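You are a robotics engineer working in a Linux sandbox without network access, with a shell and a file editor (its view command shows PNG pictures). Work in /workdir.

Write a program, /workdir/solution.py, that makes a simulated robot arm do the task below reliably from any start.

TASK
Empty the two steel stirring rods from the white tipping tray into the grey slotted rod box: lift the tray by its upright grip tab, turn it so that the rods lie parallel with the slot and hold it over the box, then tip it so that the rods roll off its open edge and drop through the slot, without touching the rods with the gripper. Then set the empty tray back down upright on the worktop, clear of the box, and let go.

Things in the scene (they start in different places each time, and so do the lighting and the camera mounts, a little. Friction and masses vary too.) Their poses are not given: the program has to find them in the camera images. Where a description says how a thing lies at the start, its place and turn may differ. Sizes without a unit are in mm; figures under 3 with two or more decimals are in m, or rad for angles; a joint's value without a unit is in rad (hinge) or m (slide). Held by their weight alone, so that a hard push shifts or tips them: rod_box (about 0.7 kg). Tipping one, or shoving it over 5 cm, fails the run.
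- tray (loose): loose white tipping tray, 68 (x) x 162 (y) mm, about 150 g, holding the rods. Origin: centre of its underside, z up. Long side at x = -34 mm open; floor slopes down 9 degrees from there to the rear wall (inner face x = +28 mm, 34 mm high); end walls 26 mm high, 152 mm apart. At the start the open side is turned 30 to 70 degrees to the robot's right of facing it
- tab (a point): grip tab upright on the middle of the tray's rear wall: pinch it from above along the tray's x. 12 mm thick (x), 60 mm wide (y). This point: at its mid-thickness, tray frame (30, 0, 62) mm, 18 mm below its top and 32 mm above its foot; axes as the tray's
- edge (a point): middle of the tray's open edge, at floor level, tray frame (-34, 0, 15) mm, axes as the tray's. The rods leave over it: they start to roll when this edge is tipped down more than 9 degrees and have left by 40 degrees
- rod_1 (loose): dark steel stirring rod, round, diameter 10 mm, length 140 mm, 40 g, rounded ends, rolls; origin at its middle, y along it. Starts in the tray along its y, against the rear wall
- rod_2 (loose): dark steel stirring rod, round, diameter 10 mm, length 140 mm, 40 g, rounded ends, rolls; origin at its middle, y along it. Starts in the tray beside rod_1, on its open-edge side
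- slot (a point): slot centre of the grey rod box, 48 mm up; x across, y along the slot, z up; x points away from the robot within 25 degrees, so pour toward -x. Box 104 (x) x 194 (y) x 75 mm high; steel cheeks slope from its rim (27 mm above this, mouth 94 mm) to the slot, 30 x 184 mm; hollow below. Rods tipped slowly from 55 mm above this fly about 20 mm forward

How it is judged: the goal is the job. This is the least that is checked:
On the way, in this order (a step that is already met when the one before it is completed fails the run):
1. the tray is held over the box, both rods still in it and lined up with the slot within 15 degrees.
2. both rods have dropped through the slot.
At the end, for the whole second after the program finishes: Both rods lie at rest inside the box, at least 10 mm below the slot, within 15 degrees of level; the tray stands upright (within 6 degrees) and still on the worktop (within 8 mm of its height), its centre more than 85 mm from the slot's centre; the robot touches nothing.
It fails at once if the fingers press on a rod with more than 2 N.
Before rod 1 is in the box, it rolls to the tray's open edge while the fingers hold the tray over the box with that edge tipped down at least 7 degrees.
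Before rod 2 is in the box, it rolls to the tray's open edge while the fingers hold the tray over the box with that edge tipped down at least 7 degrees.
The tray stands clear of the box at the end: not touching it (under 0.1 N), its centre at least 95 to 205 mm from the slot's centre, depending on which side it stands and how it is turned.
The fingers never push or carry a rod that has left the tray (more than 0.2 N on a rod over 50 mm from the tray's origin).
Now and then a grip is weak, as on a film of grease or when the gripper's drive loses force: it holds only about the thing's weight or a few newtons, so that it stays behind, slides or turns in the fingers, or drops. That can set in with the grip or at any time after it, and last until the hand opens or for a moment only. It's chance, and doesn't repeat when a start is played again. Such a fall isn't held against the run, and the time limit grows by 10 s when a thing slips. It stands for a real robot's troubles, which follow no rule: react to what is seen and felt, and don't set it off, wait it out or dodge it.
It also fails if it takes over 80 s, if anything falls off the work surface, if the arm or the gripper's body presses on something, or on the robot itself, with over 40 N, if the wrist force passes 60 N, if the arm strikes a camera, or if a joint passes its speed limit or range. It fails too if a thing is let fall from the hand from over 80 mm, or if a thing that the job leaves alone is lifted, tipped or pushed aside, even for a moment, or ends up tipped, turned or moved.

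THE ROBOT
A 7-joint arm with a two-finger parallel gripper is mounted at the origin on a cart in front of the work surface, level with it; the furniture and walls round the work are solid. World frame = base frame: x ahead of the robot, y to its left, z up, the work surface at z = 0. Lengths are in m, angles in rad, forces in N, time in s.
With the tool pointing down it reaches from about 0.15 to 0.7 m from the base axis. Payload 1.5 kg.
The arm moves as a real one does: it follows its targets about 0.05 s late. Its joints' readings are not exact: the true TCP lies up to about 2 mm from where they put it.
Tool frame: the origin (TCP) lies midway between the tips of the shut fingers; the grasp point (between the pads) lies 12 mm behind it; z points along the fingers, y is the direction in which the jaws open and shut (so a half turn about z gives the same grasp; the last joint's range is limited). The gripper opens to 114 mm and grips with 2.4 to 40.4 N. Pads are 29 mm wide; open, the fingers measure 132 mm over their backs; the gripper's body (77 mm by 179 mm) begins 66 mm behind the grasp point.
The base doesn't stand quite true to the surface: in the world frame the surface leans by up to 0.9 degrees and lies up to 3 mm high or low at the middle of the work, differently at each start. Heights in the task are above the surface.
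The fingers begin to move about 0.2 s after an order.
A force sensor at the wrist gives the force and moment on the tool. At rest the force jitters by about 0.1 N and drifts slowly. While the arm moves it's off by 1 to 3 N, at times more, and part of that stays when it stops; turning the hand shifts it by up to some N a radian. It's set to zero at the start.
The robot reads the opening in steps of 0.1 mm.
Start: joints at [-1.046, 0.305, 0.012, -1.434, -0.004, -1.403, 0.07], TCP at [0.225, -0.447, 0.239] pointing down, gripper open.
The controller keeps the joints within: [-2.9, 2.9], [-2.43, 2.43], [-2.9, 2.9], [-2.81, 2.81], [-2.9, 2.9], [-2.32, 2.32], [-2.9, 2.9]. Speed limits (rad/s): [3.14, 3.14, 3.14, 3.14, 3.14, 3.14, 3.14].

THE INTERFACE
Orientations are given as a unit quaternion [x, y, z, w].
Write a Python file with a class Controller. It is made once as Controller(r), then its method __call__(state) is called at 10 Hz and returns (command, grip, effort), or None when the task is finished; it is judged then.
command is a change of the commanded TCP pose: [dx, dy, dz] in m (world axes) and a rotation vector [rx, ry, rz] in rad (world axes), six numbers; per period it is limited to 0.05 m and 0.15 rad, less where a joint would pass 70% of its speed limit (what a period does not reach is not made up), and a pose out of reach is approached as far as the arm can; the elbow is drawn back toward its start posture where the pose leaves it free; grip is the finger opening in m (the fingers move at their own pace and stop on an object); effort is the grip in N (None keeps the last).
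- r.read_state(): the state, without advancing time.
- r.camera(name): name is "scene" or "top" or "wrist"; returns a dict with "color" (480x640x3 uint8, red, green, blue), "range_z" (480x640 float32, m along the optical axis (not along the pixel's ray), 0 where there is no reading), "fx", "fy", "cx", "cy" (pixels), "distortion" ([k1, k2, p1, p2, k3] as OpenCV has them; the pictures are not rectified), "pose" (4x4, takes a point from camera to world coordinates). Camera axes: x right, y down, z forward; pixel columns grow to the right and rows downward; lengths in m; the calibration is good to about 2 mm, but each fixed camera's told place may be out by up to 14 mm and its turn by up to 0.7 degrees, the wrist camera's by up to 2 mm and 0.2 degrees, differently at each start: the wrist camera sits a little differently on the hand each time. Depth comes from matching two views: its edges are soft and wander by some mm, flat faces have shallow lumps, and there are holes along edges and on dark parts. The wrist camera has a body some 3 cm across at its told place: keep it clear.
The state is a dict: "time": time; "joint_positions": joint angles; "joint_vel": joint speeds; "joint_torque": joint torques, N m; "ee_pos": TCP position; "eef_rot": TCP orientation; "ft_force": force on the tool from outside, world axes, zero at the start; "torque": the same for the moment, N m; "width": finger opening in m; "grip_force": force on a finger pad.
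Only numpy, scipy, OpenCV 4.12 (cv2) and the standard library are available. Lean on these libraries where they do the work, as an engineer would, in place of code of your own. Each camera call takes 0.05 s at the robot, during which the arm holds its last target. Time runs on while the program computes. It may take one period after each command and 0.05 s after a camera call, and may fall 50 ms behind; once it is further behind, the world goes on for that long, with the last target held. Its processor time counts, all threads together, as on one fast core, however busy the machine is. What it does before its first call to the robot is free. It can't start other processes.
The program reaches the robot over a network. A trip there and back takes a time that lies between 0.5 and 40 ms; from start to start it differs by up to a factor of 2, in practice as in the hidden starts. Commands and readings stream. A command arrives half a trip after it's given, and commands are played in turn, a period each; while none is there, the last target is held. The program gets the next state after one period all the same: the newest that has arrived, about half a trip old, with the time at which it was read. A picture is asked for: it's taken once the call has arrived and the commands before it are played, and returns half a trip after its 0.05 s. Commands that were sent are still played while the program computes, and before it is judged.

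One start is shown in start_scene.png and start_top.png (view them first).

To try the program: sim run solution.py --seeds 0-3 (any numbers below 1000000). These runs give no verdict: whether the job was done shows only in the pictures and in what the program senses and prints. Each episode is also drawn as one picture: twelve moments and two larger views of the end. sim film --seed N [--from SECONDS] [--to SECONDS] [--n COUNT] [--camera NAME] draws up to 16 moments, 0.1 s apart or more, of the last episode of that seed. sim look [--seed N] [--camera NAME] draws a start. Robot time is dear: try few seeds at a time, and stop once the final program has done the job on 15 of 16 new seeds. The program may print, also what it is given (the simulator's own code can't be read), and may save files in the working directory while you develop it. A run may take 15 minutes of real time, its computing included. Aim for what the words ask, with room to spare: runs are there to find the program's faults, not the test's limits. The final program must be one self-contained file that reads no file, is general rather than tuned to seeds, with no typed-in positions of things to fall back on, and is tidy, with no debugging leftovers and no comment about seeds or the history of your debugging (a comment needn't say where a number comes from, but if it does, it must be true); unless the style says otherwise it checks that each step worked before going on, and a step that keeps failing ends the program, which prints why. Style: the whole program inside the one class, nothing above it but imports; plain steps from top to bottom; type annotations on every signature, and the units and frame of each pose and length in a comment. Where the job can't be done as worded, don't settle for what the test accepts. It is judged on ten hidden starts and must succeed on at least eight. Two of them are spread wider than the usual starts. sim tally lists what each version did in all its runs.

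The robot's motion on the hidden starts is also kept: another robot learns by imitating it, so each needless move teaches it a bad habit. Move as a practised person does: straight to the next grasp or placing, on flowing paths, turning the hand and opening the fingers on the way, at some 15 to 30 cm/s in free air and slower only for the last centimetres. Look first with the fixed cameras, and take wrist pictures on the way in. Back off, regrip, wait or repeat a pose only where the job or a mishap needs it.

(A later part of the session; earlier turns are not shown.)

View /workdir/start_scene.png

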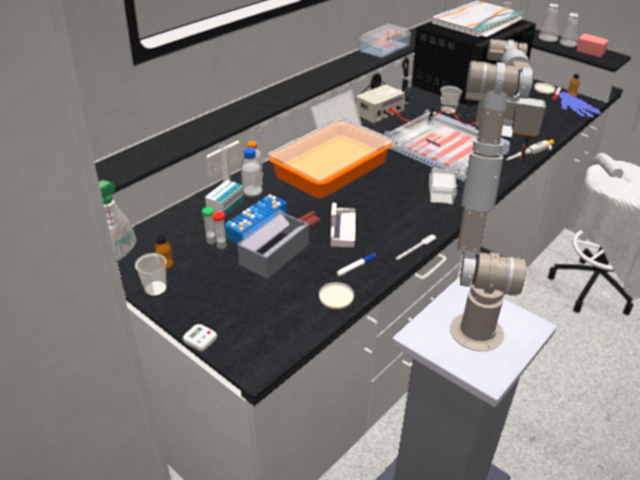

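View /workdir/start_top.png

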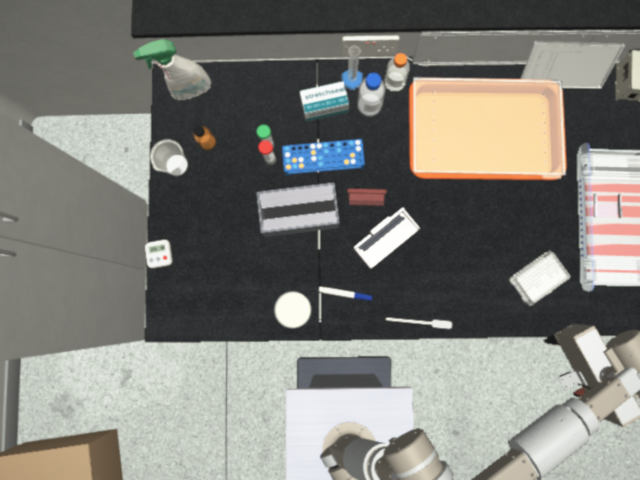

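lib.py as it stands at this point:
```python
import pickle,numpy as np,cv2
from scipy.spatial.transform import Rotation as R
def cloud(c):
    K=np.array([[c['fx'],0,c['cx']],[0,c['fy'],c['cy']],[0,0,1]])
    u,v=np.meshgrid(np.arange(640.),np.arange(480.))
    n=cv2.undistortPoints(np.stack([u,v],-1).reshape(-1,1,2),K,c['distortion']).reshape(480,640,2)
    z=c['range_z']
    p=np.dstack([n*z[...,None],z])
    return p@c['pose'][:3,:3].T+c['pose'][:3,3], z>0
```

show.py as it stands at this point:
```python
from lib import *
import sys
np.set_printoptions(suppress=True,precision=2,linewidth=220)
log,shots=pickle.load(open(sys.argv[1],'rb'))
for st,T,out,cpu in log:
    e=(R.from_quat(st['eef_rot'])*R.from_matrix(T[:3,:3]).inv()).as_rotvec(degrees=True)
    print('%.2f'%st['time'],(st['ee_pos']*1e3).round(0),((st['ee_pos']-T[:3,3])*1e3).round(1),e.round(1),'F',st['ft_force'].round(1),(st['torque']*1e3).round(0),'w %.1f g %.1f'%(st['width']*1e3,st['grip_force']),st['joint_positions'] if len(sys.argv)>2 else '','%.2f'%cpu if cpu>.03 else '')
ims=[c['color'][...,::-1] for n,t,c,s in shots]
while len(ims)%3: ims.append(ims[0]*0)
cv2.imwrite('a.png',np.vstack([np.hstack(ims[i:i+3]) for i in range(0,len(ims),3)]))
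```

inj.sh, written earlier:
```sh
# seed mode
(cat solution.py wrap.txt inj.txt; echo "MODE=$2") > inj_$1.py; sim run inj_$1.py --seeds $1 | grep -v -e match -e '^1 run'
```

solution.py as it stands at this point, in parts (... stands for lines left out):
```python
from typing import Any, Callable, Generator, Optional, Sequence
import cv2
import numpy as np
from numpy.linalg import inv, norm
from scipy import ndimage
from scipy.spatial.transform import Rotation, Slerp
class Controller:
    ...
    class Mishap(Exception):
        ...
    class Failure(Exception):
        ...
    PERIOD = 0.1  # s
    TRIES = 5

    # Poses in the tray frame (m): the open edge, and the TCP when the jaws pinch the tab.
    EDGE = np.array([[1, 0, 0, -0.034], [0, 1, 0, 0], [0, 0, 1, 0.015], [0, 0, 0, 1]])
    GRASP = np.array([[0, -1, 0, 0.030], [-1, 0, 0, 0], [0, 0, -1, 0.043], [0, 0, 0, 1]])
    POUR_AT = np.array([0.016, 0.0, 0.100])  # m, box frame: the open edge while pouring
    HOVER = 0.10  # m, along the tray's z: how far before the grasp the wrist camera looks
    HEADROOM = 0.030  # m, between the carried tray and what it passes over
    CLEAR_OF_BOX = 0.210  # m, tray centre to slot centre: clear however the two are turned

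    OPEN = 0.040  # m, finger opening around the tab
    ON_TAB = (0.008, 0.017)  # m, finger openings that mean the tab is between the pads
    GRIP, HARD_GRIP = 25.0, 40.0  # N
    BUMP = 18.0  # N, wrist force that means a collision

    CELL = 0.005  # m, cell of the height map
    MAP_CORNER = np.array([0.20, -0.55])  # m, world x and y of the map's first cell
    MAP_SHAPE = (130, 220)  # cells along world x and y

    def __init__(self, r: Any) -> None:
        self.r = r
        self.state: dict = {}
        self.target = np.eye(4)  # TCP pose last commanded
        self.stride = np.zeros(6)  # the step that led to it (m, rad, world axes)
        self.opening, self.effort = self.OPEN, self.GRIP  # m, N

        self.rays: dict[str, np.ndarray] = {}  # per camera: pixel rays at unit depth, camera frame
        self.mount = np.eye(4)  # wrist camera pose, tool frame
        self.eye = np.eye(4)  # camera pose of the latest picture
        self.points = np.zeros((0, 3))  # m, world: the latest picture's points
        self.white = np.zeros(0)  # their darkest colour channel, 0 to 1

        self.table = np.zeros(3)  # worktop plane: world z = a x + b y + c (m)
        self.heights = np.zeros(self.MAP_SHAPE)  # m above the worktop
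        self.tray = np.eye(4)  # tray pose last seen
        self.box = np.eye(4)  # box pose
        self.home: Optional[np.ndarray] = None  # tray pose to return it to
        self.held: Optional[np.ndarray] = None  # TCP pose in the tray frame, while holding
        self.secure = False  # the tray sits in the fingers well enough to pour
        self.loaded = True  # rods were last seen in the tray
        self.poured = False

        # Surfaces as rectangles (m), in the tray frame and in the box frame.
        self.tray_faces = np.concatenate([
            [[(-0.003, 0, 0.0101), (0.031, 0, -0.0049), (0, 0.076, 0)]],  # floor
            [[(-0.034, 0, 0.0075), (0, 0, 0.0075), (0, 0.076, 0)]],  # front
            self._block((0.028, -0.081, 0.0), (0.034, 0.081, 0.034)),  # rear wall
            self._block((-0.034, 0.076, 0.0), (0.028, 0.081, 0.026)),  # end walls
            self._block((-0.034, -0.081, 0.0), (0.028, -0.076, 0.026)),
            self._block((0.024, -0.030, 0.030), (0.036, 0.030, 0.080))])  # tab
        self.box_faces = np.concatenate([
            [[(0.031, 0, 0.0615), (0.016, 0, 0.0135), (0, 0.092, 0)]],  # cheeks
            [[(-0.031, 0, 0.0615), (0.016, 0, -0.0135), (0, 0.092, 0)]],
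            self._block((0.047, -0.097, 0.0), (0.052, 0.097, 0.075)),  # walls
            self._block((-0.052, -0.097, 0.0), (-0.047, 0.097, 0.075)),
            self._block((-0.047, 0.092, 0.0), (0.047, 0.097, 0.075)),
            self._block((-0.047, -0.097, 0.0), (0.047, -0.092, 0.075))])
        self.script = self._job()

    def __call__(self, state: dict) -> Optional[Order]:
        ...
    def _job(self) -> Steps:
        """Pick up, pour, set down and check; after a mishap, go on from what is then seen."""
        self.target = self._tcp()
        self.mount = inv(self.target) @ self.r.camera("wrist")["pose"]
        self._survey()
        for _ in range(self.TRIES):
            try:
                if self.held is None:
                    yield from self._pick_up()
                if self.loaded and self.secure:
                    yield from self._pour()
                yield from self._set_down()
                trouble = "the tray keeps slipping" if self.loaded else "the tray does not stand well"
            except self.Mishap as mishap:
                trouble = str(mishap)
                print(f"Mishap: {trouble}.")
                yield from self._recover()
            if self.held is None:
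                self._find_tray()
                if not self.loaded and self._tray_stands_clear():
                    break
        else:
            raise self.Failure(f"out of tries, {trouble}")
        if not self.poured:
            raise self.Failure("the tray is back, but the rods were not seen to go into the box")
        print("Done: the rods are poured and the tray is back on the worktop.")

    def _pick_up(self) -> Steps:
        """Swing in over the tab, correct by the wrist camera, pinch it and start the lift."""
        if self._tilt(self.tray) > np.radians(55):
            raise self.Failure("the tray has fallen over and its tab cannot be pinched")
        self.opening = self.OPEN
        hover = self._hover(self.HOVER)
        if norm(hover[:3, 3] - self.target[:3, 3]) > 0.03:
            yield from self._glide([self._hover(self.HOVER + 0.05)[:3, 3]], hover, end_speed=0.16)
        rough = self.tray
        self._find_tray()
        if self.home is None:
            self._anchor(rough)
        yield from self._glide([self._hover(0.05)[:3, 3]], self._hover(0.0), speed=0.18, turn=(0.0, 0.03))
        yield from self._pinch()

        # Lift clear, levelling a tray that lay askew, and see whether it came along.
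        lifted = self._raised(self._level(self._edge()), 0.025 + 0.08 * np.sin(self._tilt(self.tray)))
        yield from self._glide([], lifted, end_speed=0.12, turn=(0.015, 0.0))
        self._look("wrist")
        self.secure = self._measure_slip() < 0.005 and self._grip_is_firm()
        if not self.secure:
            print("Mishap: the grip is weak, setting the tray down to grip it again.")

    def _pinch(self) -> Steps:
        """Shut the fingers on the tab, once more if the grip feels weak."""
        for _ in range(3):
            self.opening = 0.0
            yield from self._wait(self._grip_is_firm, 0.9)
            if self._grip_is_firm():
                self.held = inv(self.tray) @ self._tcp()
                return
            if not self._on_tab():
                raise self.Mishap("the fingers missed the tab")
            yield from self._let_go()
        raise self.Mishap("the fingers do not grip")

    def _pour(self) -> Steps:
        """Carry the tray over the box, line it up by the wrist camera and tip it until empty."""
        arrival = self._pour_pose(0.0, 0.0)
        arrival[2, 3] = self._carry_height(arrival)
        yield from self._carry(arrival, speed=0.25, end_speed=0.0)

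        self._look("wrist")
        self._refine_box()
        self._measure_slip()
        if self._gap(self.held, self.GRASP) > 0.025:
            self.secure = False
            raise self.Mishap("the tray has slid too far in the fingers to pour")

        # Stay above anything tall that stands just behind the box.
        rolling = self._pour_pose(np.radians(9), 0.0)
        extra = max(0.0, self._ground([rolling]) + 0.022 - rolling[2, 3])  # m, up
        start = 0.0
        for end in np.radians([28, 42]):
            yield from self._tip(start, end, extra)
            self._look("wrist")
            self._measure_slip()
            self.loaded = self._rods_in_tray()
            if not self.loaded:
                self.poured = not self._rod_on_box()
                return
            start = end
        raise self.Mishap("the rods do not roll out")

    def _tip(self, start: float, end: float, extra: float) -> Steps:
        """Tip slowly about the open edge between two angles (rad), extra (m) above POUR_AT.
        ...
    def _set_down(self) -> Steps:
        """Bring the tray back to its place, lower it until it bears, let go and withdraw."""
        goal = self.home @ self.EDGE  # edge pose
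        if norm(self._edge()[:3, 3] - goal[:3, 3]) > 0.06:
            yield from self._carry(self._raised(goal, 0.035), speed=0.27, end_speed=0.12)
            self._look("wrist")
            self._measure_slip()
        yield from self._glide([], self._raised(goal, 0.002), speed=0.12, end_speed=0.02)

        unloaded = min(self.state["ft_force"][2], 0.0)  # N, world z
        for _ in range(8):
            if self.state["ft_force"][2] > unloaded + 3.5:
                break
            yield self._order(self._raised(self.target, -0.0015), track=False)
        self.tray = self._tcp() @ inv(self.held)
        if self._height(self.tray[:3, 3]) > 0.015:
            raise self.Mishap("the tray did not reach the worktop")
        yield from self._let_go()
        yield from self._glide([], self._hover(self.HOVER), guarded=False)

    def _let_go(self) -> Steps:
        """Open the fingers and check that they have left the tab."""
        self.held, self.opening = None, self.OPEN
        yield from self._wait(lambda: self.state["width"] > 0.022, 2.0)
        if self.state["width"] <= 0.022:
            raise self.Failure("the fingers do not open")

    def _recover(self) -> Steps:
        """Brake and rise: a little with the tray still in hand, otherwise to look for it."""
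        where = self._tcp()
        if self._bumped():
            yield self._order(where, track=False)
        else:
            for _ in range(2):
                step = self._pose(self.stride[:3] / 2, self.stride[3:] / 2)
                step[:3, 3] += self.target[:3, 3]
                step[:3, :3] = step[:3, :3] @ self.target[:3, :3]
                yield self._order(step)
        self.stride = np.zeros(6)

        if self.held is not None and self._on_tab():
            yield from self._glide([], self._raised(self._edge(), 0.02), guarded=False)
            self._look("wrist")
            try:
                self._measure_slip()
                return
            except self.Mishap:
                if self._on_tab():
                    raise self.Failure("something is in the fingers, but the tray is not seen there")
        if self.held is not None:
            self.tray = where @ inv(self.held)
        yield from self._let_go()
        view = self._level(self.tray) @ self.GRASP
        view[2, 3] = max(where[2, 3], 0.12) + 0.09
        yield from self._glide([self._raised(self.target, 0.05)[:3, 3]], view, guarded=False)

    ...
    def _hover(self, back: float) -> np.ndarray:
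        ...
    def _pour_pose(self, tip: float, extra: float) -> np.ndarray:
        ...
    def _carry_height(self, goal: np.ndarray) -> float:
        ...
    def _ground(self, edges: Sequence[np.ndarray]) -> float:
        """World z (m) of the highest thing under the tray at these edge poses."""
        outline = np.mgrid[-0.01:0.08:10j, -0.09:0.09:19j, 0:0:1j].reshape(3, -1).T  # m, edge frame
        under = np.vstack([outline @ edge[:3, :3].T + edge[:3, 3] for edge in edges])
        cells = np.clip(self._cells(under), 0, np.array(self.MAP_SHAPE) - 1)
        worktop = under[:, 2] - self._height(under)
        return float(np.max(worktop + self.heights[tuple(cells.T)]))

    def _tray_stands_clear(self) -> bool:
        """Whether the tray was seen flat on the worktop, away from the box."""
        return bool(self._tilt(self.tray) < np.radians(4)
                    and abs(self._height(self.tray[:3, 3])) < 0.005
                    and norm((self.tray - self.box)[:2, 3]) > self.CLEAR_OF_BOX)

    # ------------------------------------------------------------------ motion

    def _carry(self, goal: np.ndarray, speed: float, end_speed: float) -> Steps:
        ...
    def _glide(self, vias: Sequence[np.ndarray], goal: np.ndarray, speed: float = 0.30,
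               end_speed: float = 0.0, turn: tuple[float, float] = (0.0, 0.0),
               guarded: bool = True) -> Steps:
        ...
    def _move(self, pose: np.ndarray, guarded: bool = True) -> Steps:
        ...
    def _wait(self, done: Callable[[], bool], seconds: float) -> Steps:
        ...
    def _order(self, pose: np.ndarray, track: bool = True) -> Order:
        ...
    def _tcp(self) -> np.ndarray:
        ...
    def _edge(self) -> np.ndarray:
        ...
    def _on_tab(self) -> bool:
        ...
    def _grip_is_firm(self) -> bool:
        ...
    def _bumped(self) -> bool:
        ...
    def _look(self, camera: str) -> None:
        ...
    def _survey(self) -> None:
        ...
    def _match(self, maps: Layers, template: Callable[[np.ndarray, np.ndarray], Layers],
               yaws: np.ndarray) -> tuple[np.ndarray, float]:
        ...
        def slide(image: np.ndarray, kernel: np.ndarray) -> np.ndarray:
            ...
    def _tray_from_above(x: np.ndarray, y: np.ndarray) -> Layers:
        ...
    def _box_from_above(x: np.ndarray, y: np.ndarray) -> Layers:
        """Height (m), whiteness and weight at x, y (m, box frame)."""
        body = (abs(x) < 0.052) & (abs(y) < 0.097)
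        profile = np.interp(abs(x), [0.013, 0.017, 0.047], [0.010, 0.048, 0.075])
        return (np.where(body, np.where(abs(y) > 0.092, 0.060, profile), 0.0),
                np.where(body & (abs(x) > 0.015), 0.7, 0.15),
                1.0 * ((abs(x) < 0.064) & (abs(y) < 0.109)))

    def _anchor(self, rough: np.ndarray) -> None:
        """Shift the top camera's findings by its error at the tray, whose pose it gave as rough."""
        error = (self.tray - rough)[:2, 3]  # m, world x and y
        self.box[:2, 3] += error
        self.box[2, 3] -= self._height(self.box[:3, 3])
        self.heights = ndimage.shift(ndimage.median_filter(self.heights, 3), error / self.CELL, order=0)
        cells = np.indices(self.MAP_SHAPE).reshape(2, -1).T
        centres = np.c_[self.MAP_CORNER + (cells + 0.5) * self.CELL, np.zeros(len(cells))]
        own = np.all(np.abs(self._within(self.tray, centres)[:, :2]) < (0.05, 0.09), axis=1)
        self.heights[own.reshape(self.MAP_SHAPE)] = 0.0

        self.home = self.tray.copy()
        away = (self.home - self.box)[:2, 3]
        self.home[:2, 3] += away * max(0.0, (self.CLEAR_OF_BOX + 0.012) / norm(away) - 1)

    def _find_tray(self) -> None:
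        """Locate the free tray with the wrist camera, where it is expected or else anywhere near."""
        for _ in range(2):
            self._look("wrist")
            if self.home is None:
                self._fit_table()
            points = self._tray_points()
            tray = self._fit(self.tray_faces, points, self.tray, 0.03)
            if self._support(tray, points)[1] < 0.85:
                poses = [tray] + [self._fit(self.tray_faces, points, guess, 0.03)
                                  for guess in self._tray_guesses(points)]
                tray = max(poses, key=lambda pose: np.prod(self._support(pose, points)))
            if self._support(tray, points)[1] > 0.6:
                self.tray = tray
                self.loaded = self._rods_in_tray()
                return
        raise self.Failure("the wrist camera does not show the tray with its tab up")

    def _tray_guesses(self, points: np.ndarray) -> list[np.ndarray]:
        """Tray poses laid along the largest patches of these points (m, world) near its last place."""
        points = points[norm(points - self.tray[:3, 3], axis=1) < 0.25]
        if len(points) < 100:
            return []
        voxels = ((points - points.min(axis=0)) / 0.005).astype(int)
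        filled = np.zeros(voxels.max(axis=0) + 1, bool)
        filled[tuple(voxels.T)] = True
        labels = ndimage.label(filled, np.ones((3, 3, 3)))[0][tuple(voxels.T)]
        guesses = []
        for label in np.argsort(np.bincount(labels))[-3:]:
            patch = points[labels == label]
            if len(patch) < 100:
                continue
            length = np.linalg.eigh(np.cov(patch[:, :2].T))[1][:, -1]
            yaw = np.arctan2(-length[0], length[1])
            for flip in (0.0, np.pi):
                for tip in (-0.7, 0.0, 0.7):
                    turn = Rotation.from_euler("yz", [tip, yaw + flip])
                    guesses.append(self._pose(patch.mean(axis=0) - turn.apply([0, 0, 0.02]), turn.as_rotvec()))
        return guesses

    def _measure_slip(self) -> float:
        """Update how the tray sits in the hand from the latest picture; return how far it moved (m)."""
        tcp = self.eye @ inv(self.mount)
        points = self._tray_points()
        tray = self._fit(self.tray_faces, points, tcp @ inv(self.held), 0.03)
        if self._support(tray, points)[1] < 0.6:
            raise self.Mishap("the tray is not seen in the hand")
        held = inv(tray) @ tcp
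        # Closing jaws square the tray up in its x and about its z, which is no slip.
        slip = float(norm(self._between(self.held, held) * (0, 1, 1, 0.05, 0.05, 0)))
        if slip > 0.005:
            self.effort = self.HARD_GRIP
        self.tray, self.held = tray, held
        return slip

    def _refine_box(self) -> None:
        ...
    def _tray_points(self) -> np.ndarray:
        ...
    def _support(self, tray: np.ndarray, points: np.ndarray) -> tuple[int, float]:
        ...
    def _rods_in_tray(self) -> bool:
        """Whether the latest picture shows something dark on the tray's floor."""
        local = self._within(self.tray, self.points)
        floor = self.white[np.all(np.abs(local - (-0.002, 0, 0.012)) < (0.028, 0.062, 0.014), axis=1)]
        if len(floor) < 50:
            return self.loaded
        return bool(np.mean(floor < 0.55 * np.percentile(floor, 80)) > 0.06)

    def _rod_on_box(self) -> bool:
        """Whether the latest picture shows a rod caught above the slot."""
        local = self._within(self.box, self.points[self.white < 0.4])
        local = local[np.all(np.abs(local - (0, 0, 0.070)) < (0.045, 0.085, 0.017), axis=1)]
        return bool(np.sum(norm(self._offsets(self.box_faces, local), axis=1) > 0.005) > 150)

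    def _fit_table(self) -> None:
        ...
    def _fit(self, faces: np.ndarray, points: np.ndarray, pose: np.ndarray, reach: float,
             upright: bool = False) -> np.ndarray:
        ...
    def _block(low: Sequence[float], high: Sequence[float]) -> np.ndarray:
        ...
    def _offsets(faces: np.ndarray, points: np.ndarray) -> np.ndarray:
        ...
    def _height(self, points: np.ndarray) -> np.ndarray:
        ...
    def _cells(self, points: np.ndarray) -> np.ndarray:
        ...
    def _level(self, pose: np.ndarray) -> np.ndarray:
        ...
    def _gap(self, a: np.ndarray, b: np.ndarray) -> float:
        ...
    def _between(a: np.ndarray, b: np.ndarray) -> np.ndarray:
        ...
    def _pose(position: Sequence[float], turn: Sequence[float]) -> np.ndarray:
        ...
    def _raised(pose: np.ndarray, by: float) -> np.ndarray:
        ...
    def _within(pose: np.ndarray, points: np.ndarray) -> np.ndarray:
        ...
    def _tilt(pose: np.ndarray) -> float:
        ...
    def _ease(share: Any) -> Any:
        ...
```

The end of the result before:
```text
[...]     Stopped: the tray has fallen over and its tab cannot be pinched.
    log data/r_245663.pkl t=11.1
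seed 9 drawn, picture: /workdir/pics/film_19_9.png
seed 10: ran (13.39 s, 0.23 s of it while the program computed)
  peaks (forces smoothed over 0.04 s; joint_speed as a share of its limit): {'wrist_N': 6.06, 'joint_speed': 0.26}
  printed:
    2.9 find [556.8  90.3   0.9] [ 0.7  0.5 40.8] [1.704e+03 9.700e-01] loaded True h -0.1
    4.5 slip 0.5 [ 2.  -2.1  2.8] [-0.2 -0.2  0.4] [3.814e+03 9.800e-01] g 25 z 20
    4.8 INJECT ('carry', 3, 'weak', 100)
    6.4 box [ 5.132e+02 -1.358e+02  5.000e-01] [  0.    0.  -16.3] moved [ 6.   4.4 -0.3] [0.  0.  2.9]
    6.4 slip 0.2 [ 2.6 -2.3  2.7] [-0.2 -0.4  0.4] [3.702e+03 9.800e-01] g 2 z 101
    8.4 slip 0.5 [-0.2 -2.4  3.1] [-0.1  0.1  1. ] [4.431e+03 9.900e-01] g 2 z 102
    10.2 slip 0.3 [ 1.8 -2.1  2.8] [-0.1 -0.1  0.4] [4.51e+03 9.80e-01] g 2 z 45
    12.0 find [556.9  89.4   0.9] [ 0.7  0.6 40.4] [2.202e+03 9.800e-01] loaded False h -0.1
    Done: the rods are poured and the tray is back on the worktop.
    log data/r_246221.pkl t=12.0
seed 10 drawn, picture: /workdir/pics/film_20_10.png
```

```bash
cd /workdir; sim film --seed 7 --from 4.6 --to 6.1 --n 16 --camera wrist; sim film --seed 9 --from 8.9 --to 10.4 --n 16 --camera wrist; cat > last.py <<'E'
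from lib import *
import sys
ims=[]
for f in sys.argv[1:]:
    log,shots=pickle.load(open(f,'rb'));ims.append(np.hstack([c['color'][...,::-1] for n,t,c,s in shots[-3:]]))
cv2.imwrite('a.png',np.vstack(ims))
E
python3 last.py data/r_247815.pkl data/r_245663.pkl; python3 show.py data/r_245663.pkl >/dev/null; cp a.png b.png; python3 last.py data/r_247815.pkl data/r_245663.pkl; ls pics
```

View /workdir/b.png

View /workdir/pics/part_7_0.png

```text
picture: /workdir/pics/part_1_7.png
picture: /workdir/pics/part_2_9.png
film_10_0.png
film_10_1.png
film_11_0.png
film_15_2.png
film_15_3.png
film_15_4.png
film_15_5.png
film_16_6.png
film_17_7.png
film_18_8.png
film_19_9.png
film_20_10.png
part_0_0.png
part_1_7.png
part_2_9.png
```

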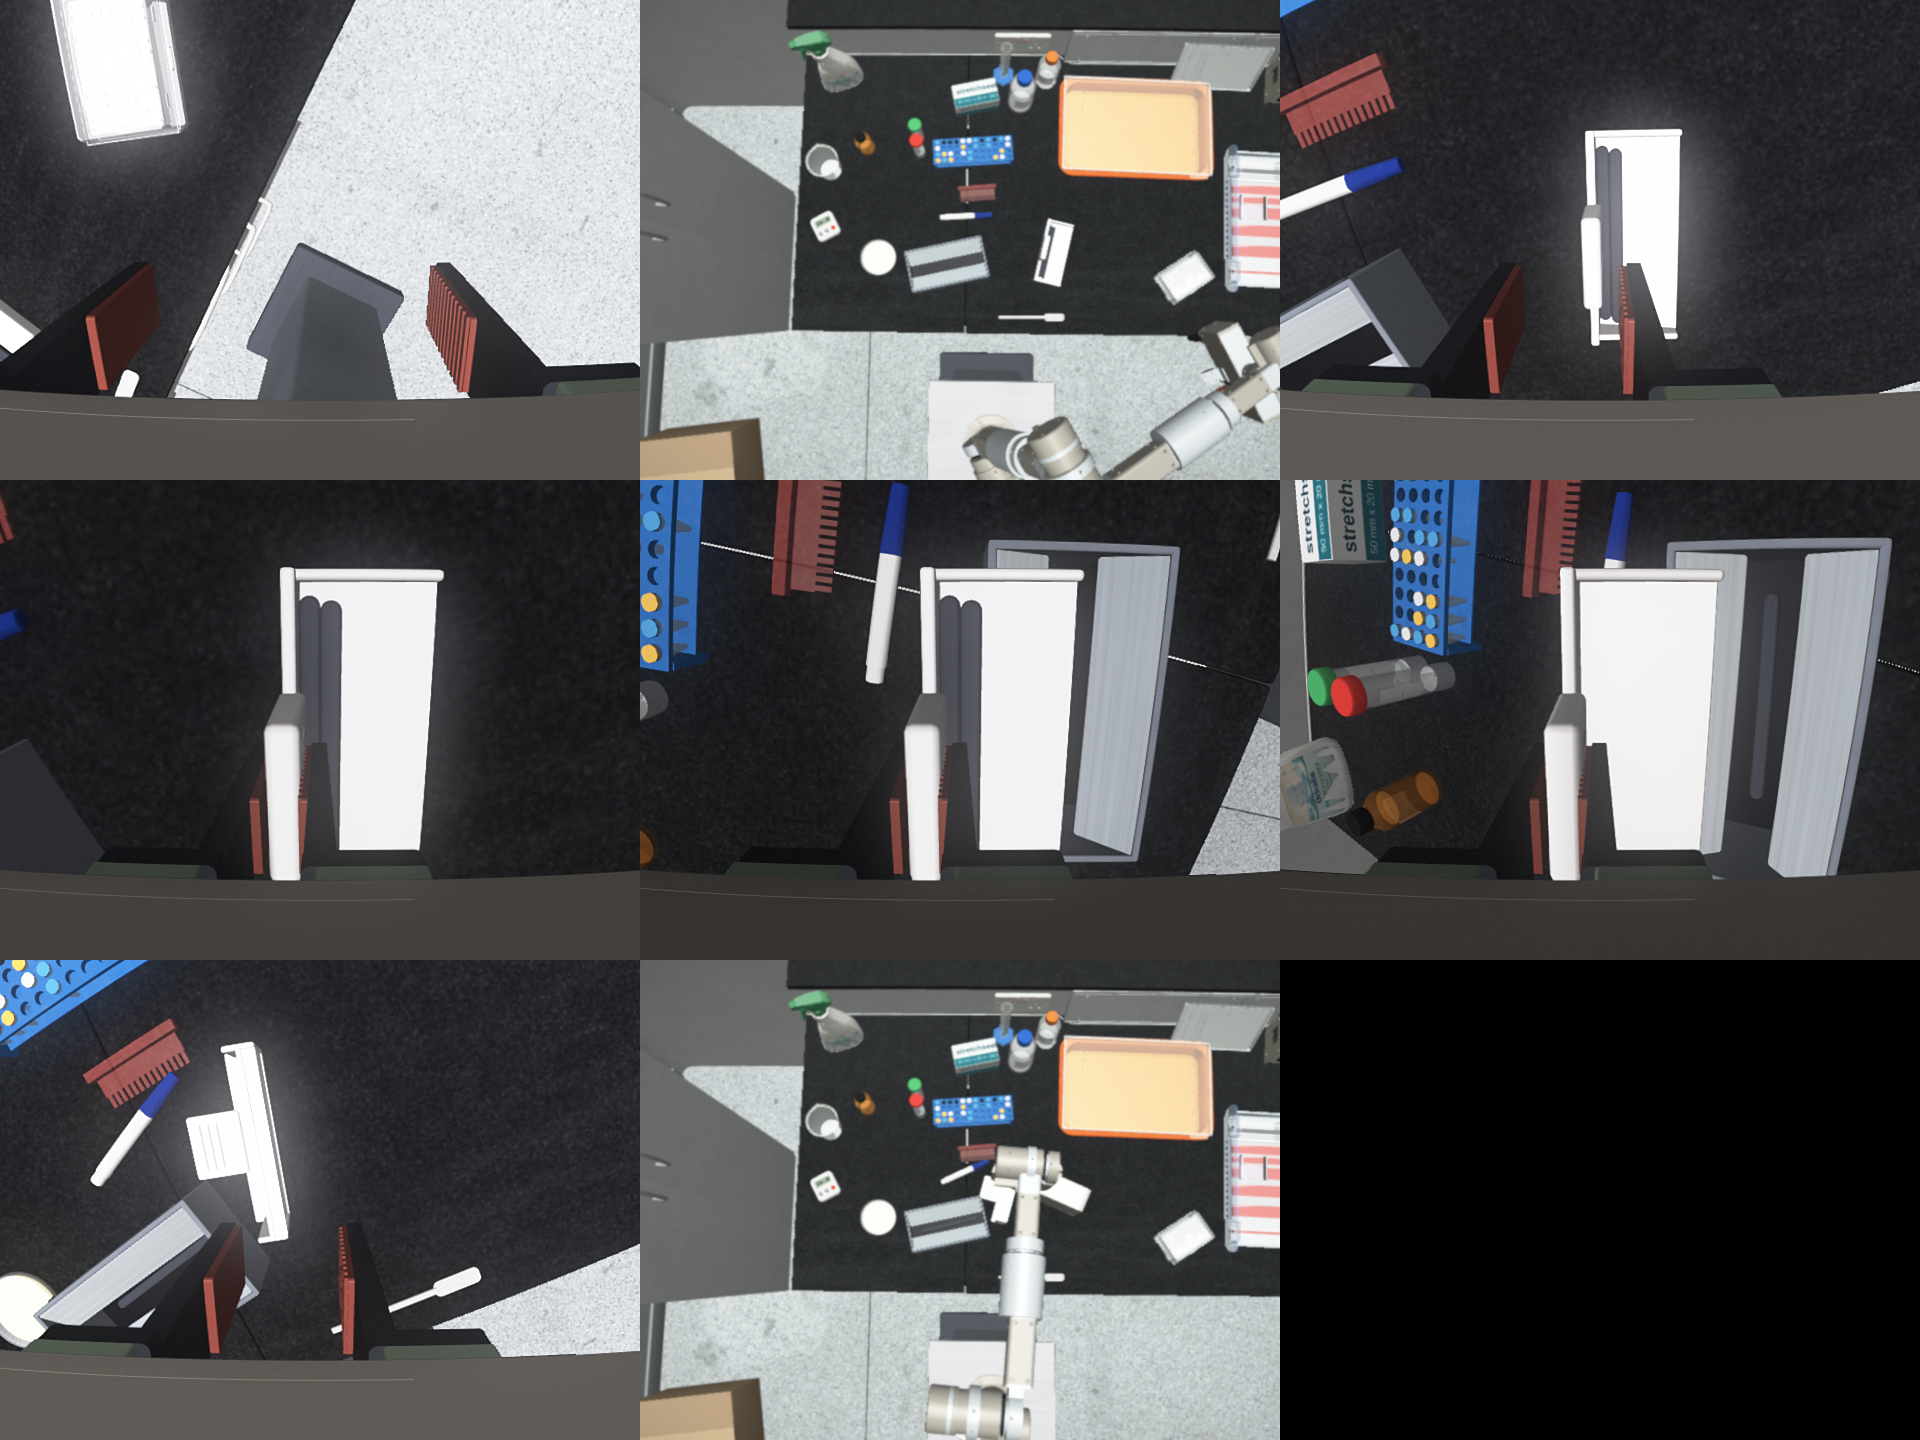

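```text
The path /workdir/pics/part_7_0.png does not exist. Please provide a valid path.
```

View /workdir/pics/part_1_7.png

View /workdir/pics/part_2_9.png

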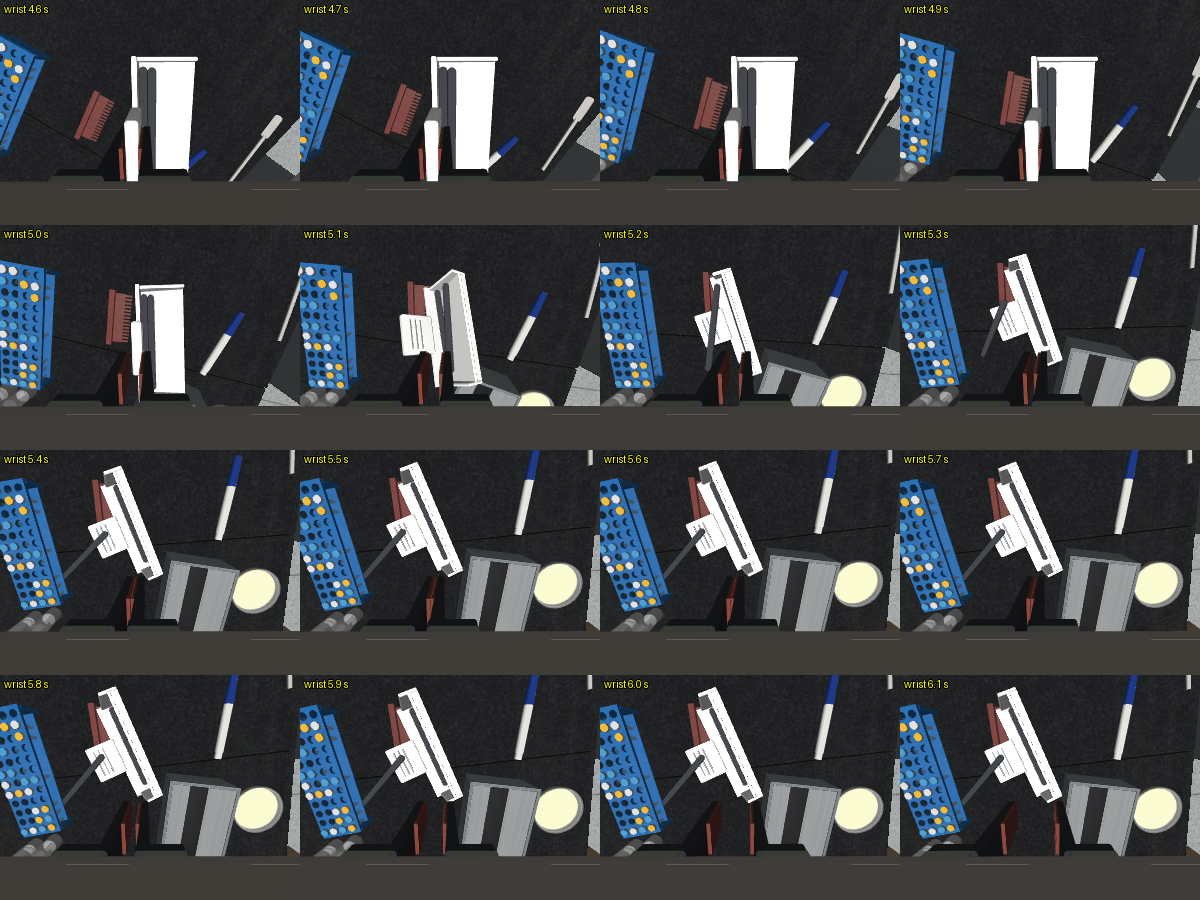

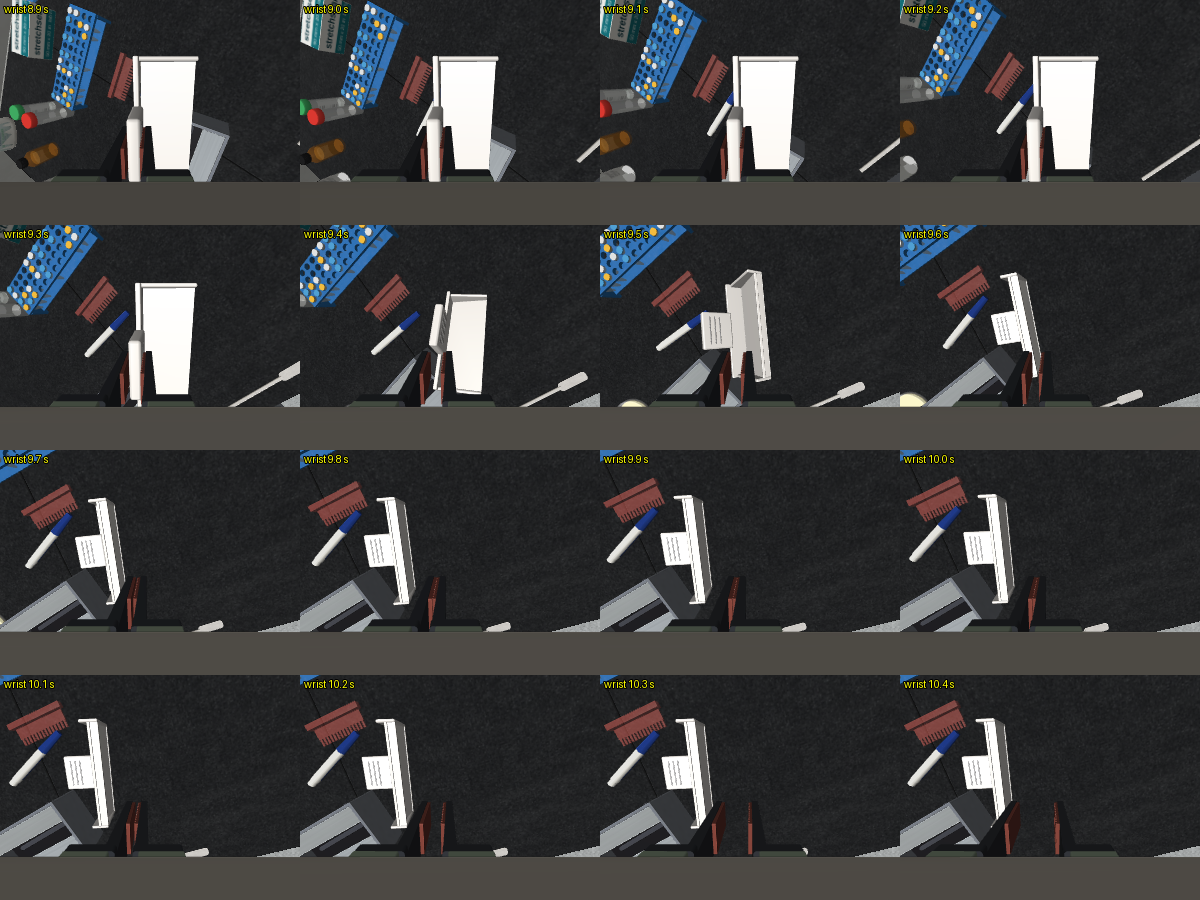

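```bash
cd /workdir; python3 - <<'E'
s=open('solution.py').read()
def rep(a,b):
    global s
    assert s.count(a)==1,a
    s=s.replace(a,b)
a=s.index("        for _ in range(self.TRIES):"); b=s.index("        if not self.poured:")
s=s[:a]+'''        for _ in range(self.TRIES):
            try:
                if self.lost:
                    self._find_tray()
                if self.tray[2, 0] < -0.8:
                    yield from self._stand_up()
                if self.held is None and not self._finished():
                    yield from self._pick_up()
                if self.held is not None and self.loaded and self.secure:
                    yield from self._pour()
                if self.held is not None:
                    yield from self._set_down()
                if self._finished():
                    break
                trouble = "the tray keeps slipping" if self.loaded else "the tray does not stand well"
            except self.Mishap as mishap:
                trouble = str(mishap)
                print(f"Mishap: {trouble}.")
                yield from self._recover()
        else:
            raise self.Failure(f"out of tries, {trouble}")
'''+s[b:]
rep("    TRIES = 5\n","    TRIES = 6\n")
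rep("""        rough = self.tray
        self._find_tray()
        if self.home is None:
            self._anchor(rough)
""","""        self._find_tray()
""")
rep("""        yield from self._glide([], self._hover(self.HOVER), guarded=False)
""","""        yield from self._glide([], self._hover(self.HOVER), guarded=False)
        self._find_tray()
""")
rep("""        self.secure = False  # the tray sits""","""        self.lost = False  # the tray has to be looked for
        self.secure = False  # the tray sits""")
rep("self._measure_slip() < 0.005 and","self._measure_slip() < self.SLIP and")
rep("if slip > 0.005:","if slip > self.SLIP:")
rep("""    BUMP = 18.0""","""    SLIP = 0.004  # m, movement in the fingers that means a weak grip
    BUMP = 18.0""")
rep("""        yield from self._let_go()
        view = self._level(self.tray) @ self.GRASP
        view[2, 3] = max(where[2, 3], 0.12) + 0.09
        yield from self._glide([self._raised(self.target, 0.05)[:3, 3]], view, guarded=False)
""","""        yield from self._let_go()
        yield from self._rise_to_look(min(max(where[2, 3], 0.12) + 0.09, 0.32))

    def _rise_to_look(self, height: float) -> Steps:
        \"\"\"Raise the TCP to a height (m, world z) over the tray's last place, to look for it.\"\"\"
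        self.lost, self.opening = True, self.OPEN
        view = self._level(self.tray) @ self.GRASP
        view[2, 3] = height
        yield from self._glide([self._raised(self.target, 0.05)[:3, 3]], view, guarded=False)

    def _stand_up(self) -> Steps:
        \"\"\"Right a tray that lies on its rear wall by pushing its raised edge over with shut fingers.\"\"\"
        edge = self._level(self.tray @ self.EDGE)  # its x points to the side where the tab lies
        above, behind, over = (edge @ self._pose((x, 0, z), (0, 0, 0)) for x, z in
                               ((0.028, 0.05), (0.028, -0.016), (-0.050, -0.010)))  # m, in that frame
        for pose in (above, behind, over):
            pose[:3, :3] = edge[:3, :3] @ self.GRASP[:3, :3]
        self.opening = 0.0
        yield from self._glide([above[:3, 3]], behind, speed=0.2, turn=(0.0, 0.05))
        yield from self._glide([], over, speed=0.08)
        self.tray = edge @ self._pose((-0.05, 0, -0.068), (0, 0, 0))
        yield from self._glide([], self._raised(self.target, 0.04), speed=0.15, end_speed=0.15)
        yield from self._rise_to_look(0.18)
        self._find_tray()
        if self._tilt(self.tray) > self.STEEPEST:
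            raise self.Mishap("the fallen tray did not stand up")
""")
rep("if self._tilt(self.tray) > np.radians(55):","if self._tilt(self.tray) > self.STEEPEST:")
rep("""    HEADROOM =""","""    STEEPEST = np.radians(55)  # rad, tilt of the tray up to which its tab can be pinched
    HEADROOM =""")
rep('''    def _tray_stands_clear(self) -> bool:
        """Whether the tray was seen flat on the worktop, away from the box."""
        return bool(self._tilt(self.tray) < np.radians(4)
''','''    def _finished(self) -> bool:
        """Whether the tray was seen empty and flat on the worktop, away from the box."""
        return bool(not self.loaded and self._tilt(self.tray) < np.radians(4)
''')
a=s.index("        for _ in range(2):\n            self._look(\"wrist\")"); b=s.index("    def _tray_guesses")
s=s[:a]+'''        self._look("wrist")
        if self.home is None:
            self._fit_table()
        points = self._tray_points()
        tray = self._fit(self.tray_faces, points, self.tray, 0.03)
        if self.lost or self._support(tray, points)[1] < 0.75:
            poses = [tray] + [self._fit(self.tray_faces, points, guess, 0.03)
                              for guess in self._tray_guesses(points)]
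            tray = max(poses, key=lambda pose: np.prod(self._support(pose, points)))
        if self._support(tray, points)[1] < 0.6:
            raise self.Mishap("the wrist camera does not show the tray")
        if self.home is None:
            self._anchor(tray)
        self.tray = tray
        if self.lost and self._tilt(tray) < self.STEEPEST:
            self.loaded = self.loaded and self._rods_in_tray()
        self.lost = False

'''+s[b:]
rep('''    def _anchor(self, rough: np.ndarray) -> None:
        """Shift the top camera's findings by its error at the tray, whose pose it gave as rough."""
        error = (self.tray - rough)[:2, 3]''','''    def _anchor(self, tray: np.ndarray) -> None:
        """Shift the top camera's findings to agree with this tray pose, and make it the tray's home."""
        error = (tray - self.tray)[:2, 3]''')
rep("self._within(self.tray, centres)","self._within(tray, centres)")
rep("self.home = self.tray.copy()","self.home = tray.copy()")
rep("for tip in (-0.7, 0.0, 0.7):","for tip in (-0.7, 0.0, 0.7, 1.5):")
rep("""  # front
""","""  # front
            [[(0, 0, 0), (0, 0.081, 0), (0.034, 0, 0)]],  # underside
""")
a=s.index('        """Whether the latest picture shows something dark'); b=s.index("    def _rod_on_box")
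s=s[:a]+'''        """Whether the latest picture shows something dark standing out from the tray's floor."""
        local = self._within(self.tray, self.points)
        inside = np.all(np.abs(local - (-0.002, 0, 0.012)) < (0.028, 0.062, 0.014), axis=1)
        if inside.sum() < 50:
            return self.loaded
        dark = self.white[inside] < 0.8 * np.percentile(self.white[inside], 80)
        raised = self._offsets(self.tray_faces[:1], local[inside])[:, 2] > 0.003
        return bool(np.mean(dark & raised) > 0.05)

'''+s[b:]
open('solution.py','w').write(s)
E
cat >> wrap.txt <<'E'
    def _rods_in_tray(s):
        local = s._within(s.tray, s.points)
        inside = np.all(np.abs(local - (-0.002, 0, 0.012)) < (0.028, 0.062, 0.014), axis=1)
        dark = s.white[inside] < 0.8 * np.percentile(s.white[inside], 80)
        raised = s._offsets(s.tray_faces[:1], local[inside])[:, 2] > 0.003
        print('   rods share %.3f'%np.mean(dark&raised)); return super()._rods_in_tray()
    def _pick_up(s):
        yield from super()._pick_up(); s._rods_in_tray()
E
sed -i "s/print('log',n,/g=[(round(l[0]['time'],1),round(l[0]['grip_force'],1)) for l in s._log if l[2] is not None and l[2][1]==0 and 0.008<l[0]['width']<0.0135 and l[0]['grip_force']<20]; print('weak',g[:6],len(g)); print('log',n,/" wrap.txt
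rm data/r_*;  bash inj.sh 9 "('back',9,'open',3)"; bash inj.sh 11 "('back',12,'open',3)"; bash inj.sh 12 "('tip',1,'open',3)"
```

```text
seed 9: ran (36.44 s, 2.16 s of it while the program computed)
  peaks (forces smoothed over 0.04 s; joint_speed as a share of its limit): {'wrist_N': 4.27, 'joint_speed': 0.69}
  printed:
    2.2 find [ 477.2 -155.5    2.8] [ 0.6  0.9 77.3] [1.412e+03 8.300e-01] loaded True h -0.2
    4.0 slip 0.5 [ 0.4 -2.2  1.9] [-0.3 -0.  -0.3] [3.577e+03 9.800e-01] g 25 z 22
       rods share 0.230
    6.0 box [441.2 116.6   2.4] [ 0.  0. 13.] moved [ 1.6 -4.8  0.3] [ 0.   0.  -0.3]
    6.0 slip 0.1 [ 0.3 -2.4  1.9] [-0.3 -0.1 -0.2] [3.535e+03 9.800e-01] g 25 z 102
    8.1 slip 0.3 [-0.5 -2.3  2.1] [-0.3  0.2 -0.1] [4.283e+03 9.800e-01] g 25 z 105
       rods share 0.000
    8.9 INJECT ('back', 9, 'open', 3)
    Mishap: the tray slipped out of the fingers.
    11.0 find [524.3 -51.7  35.2] [ 9.3 86.  87.3] [1.045e+03 9.600e-01] loaded False h 33.2
    14.7 find [ 511.6 -113.7   35.6] [ 7.1 85.8 84.6] [1.619e+03 9.900e-01] loaded False h 33.2
    Mishap: the fallen tray did not stand up.
    15.8 find [ 511.8 -114.3   35.9] [10.  86.  87.6] [9.96e+02 9.70e-01] loaded False h 33.5
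    19.3 find [ 497.2 -175.1   36.2] [ 8.  85.9 84.1] [1.592e+03 9.900e-01] loaded False h 33.3
    Mishap: the fallen tray did not stand up.
    20.6 find [ 498.4 -176.9   36.2] [ 9.3 85.8 86.9] [9.87e+02 9.50e-01] loaded False h 33.3
    24.1 find [ 485.8 -238.2   36.7] [ 6.6 85.9 84.4] [1.612e+03 9.900e-01] loaded False h 33.3
    Mishap: the fallen tray did not stand up.
    25.4 find [ 484.6 -238.6   36.7] [ 9.8 85.8 86.1] [9.94e+02 9.60e-01] loaded False h 33.3
    28.9 find [ 471.8 -297.7   36.8] [ 4.9 85.7 80.6] [1.569e+03 9.800e-01] loaded False h 33.0
    Mishap: the fallen tray did not stand up.
    30.2 find [ 472.4 -297.8   37.2] [ 8.8 86.  84.3] [9.94e+02 9.50e-01] loaded False h 33.4
    33.8 find [ 458.5 -354.7   37.4] [ 7.2 85.6 82.6] [1.577e+03 9.900e-01] loaded False h 33.2
    Mishap: the fallen tray did not stand up.
    Stopped: out of tries, the fallen tray did not stand up.
    weak [(3.5, 11.0), (9.2, 0.0), (9.3, 0.0), (9.4, 0.0), (11.9, 0.0), (16.5, 0.0)] 9
    log data/r_245663.pkl t=35.1
seed 9 drawn, picture: /workdir/pics/film_21_9.png
seed 11: ran (14.15 s, 0.44 s of it while the program computed)
  peaks (forces smoothed over 0.04 s; joint_speed as a share of its limit): {'wrist_N': 4.13, 'joint_speed': 0.28}
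  printed:
    3.1 find [512.7 191.8  -4.6] [-0.5 -0.4 20. ] [1.573e+03 9.500e-01] loaded True h 0.1
    4.7 slip 0.9 [-0.2 -0.9  1.6] [0.1 0.  0.7] [3.543e+03 9.800e-01] g 25 z 13
       rods share 0.234
    7.2 box [ 571.8 -209.3   -1.5] [  0.    0.  -21.7] moved [-2.1  2.9  0.2] [ 0.   0.  -0.1]
    7.2 slip 0.5 [-0.6 -0.7  1.6] [0.2 0.  1.4] [3.536e+03 9.800e-01] g 25 z 110
    9.3 slip 1.0 [-1.3 -1.1  1.7] [0.2 0.2 0.2] [4.296e+03 9.800e-01] g 25 z 101
       rods share 0.000
    10.4 INJECT ('back', 12, 'open', 3)
    Mishap: the tray slipped out of the fingers.
    12.5 find [537.8  91.9  -2.1] [-1.7 -0.1 12.4] [1.633e+03 9.800e-01] loaded False h 1.8
    Done: the rods are poured and the tray is back on the worktop.
    weak [(4.3, 3.5), (10.7, 0.0), (10.8, 0.0), (10.9, 0.0)] 4
    log data/r_248112.pkl t=12.5
seed 11 drawn, picture: /workdir/pics/film_22_11.png
seed 12: ran (13.72 s, 0.26 s of it while the program computed)
  peaks (forces smoothed over 0.04 s; joint_speed as a share of its limit): {'wrist_N': 6.55, 'joint_speed': 0.6}
  printed:
    2.4 find [515.8 -74.4   5.7] [-0.6 -0.  34.3] [1.671e+03 9.700e-01] loaded True h -0.2
    4.0 slip 0.4 [ 1.8 -1.1  1.1] [-0.1 -0.3 -0.1] [3.495e+03 9.900e-01] g 25 z 23
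       rods share 0.233
    6.3 box [442.2 293.7   3.2] [  0.    0.  -14.4] moved [ -0.7 -10.3  -0. ] [0.  0.  0.5]
    6.3 slip 0.1 [ 1.3 -1.3  1.1] [-0.1 -0.1  0.4] [3.428e+03 9.800e-01] g 25 z 106
    6.3 INJECT ('tip', 1, 'open', 3)
    8.4 slip 22.2 [ -2.    1.9 -20.1] [0.1 1.4 0.7] [3.565e+03 9.800e-01] g 25 z 84
       rods share 0.000
    10.5 slip 0.8 [ -1.2   1.2 -20.3] [0.1 1.5 0.4] [3.533e+03 9.800e-01] g 40 z 50
    12.3 find [515.7 -70.7   5.6] [-0.5 -0.  33.7] [2.1e+03 9.7e-01] loaded False h -0.3
    Done: the rods are poured and the tray is back on the worktop.
    weak [(3.6, 7.7), (6.7, 0.1), (6.8, 0.4), (6.9, 0.4)] 4
    log data/r_247065.pkl t=12.3
seed 12 drawn, picture: /workdir/pics/film_23_12.png
```

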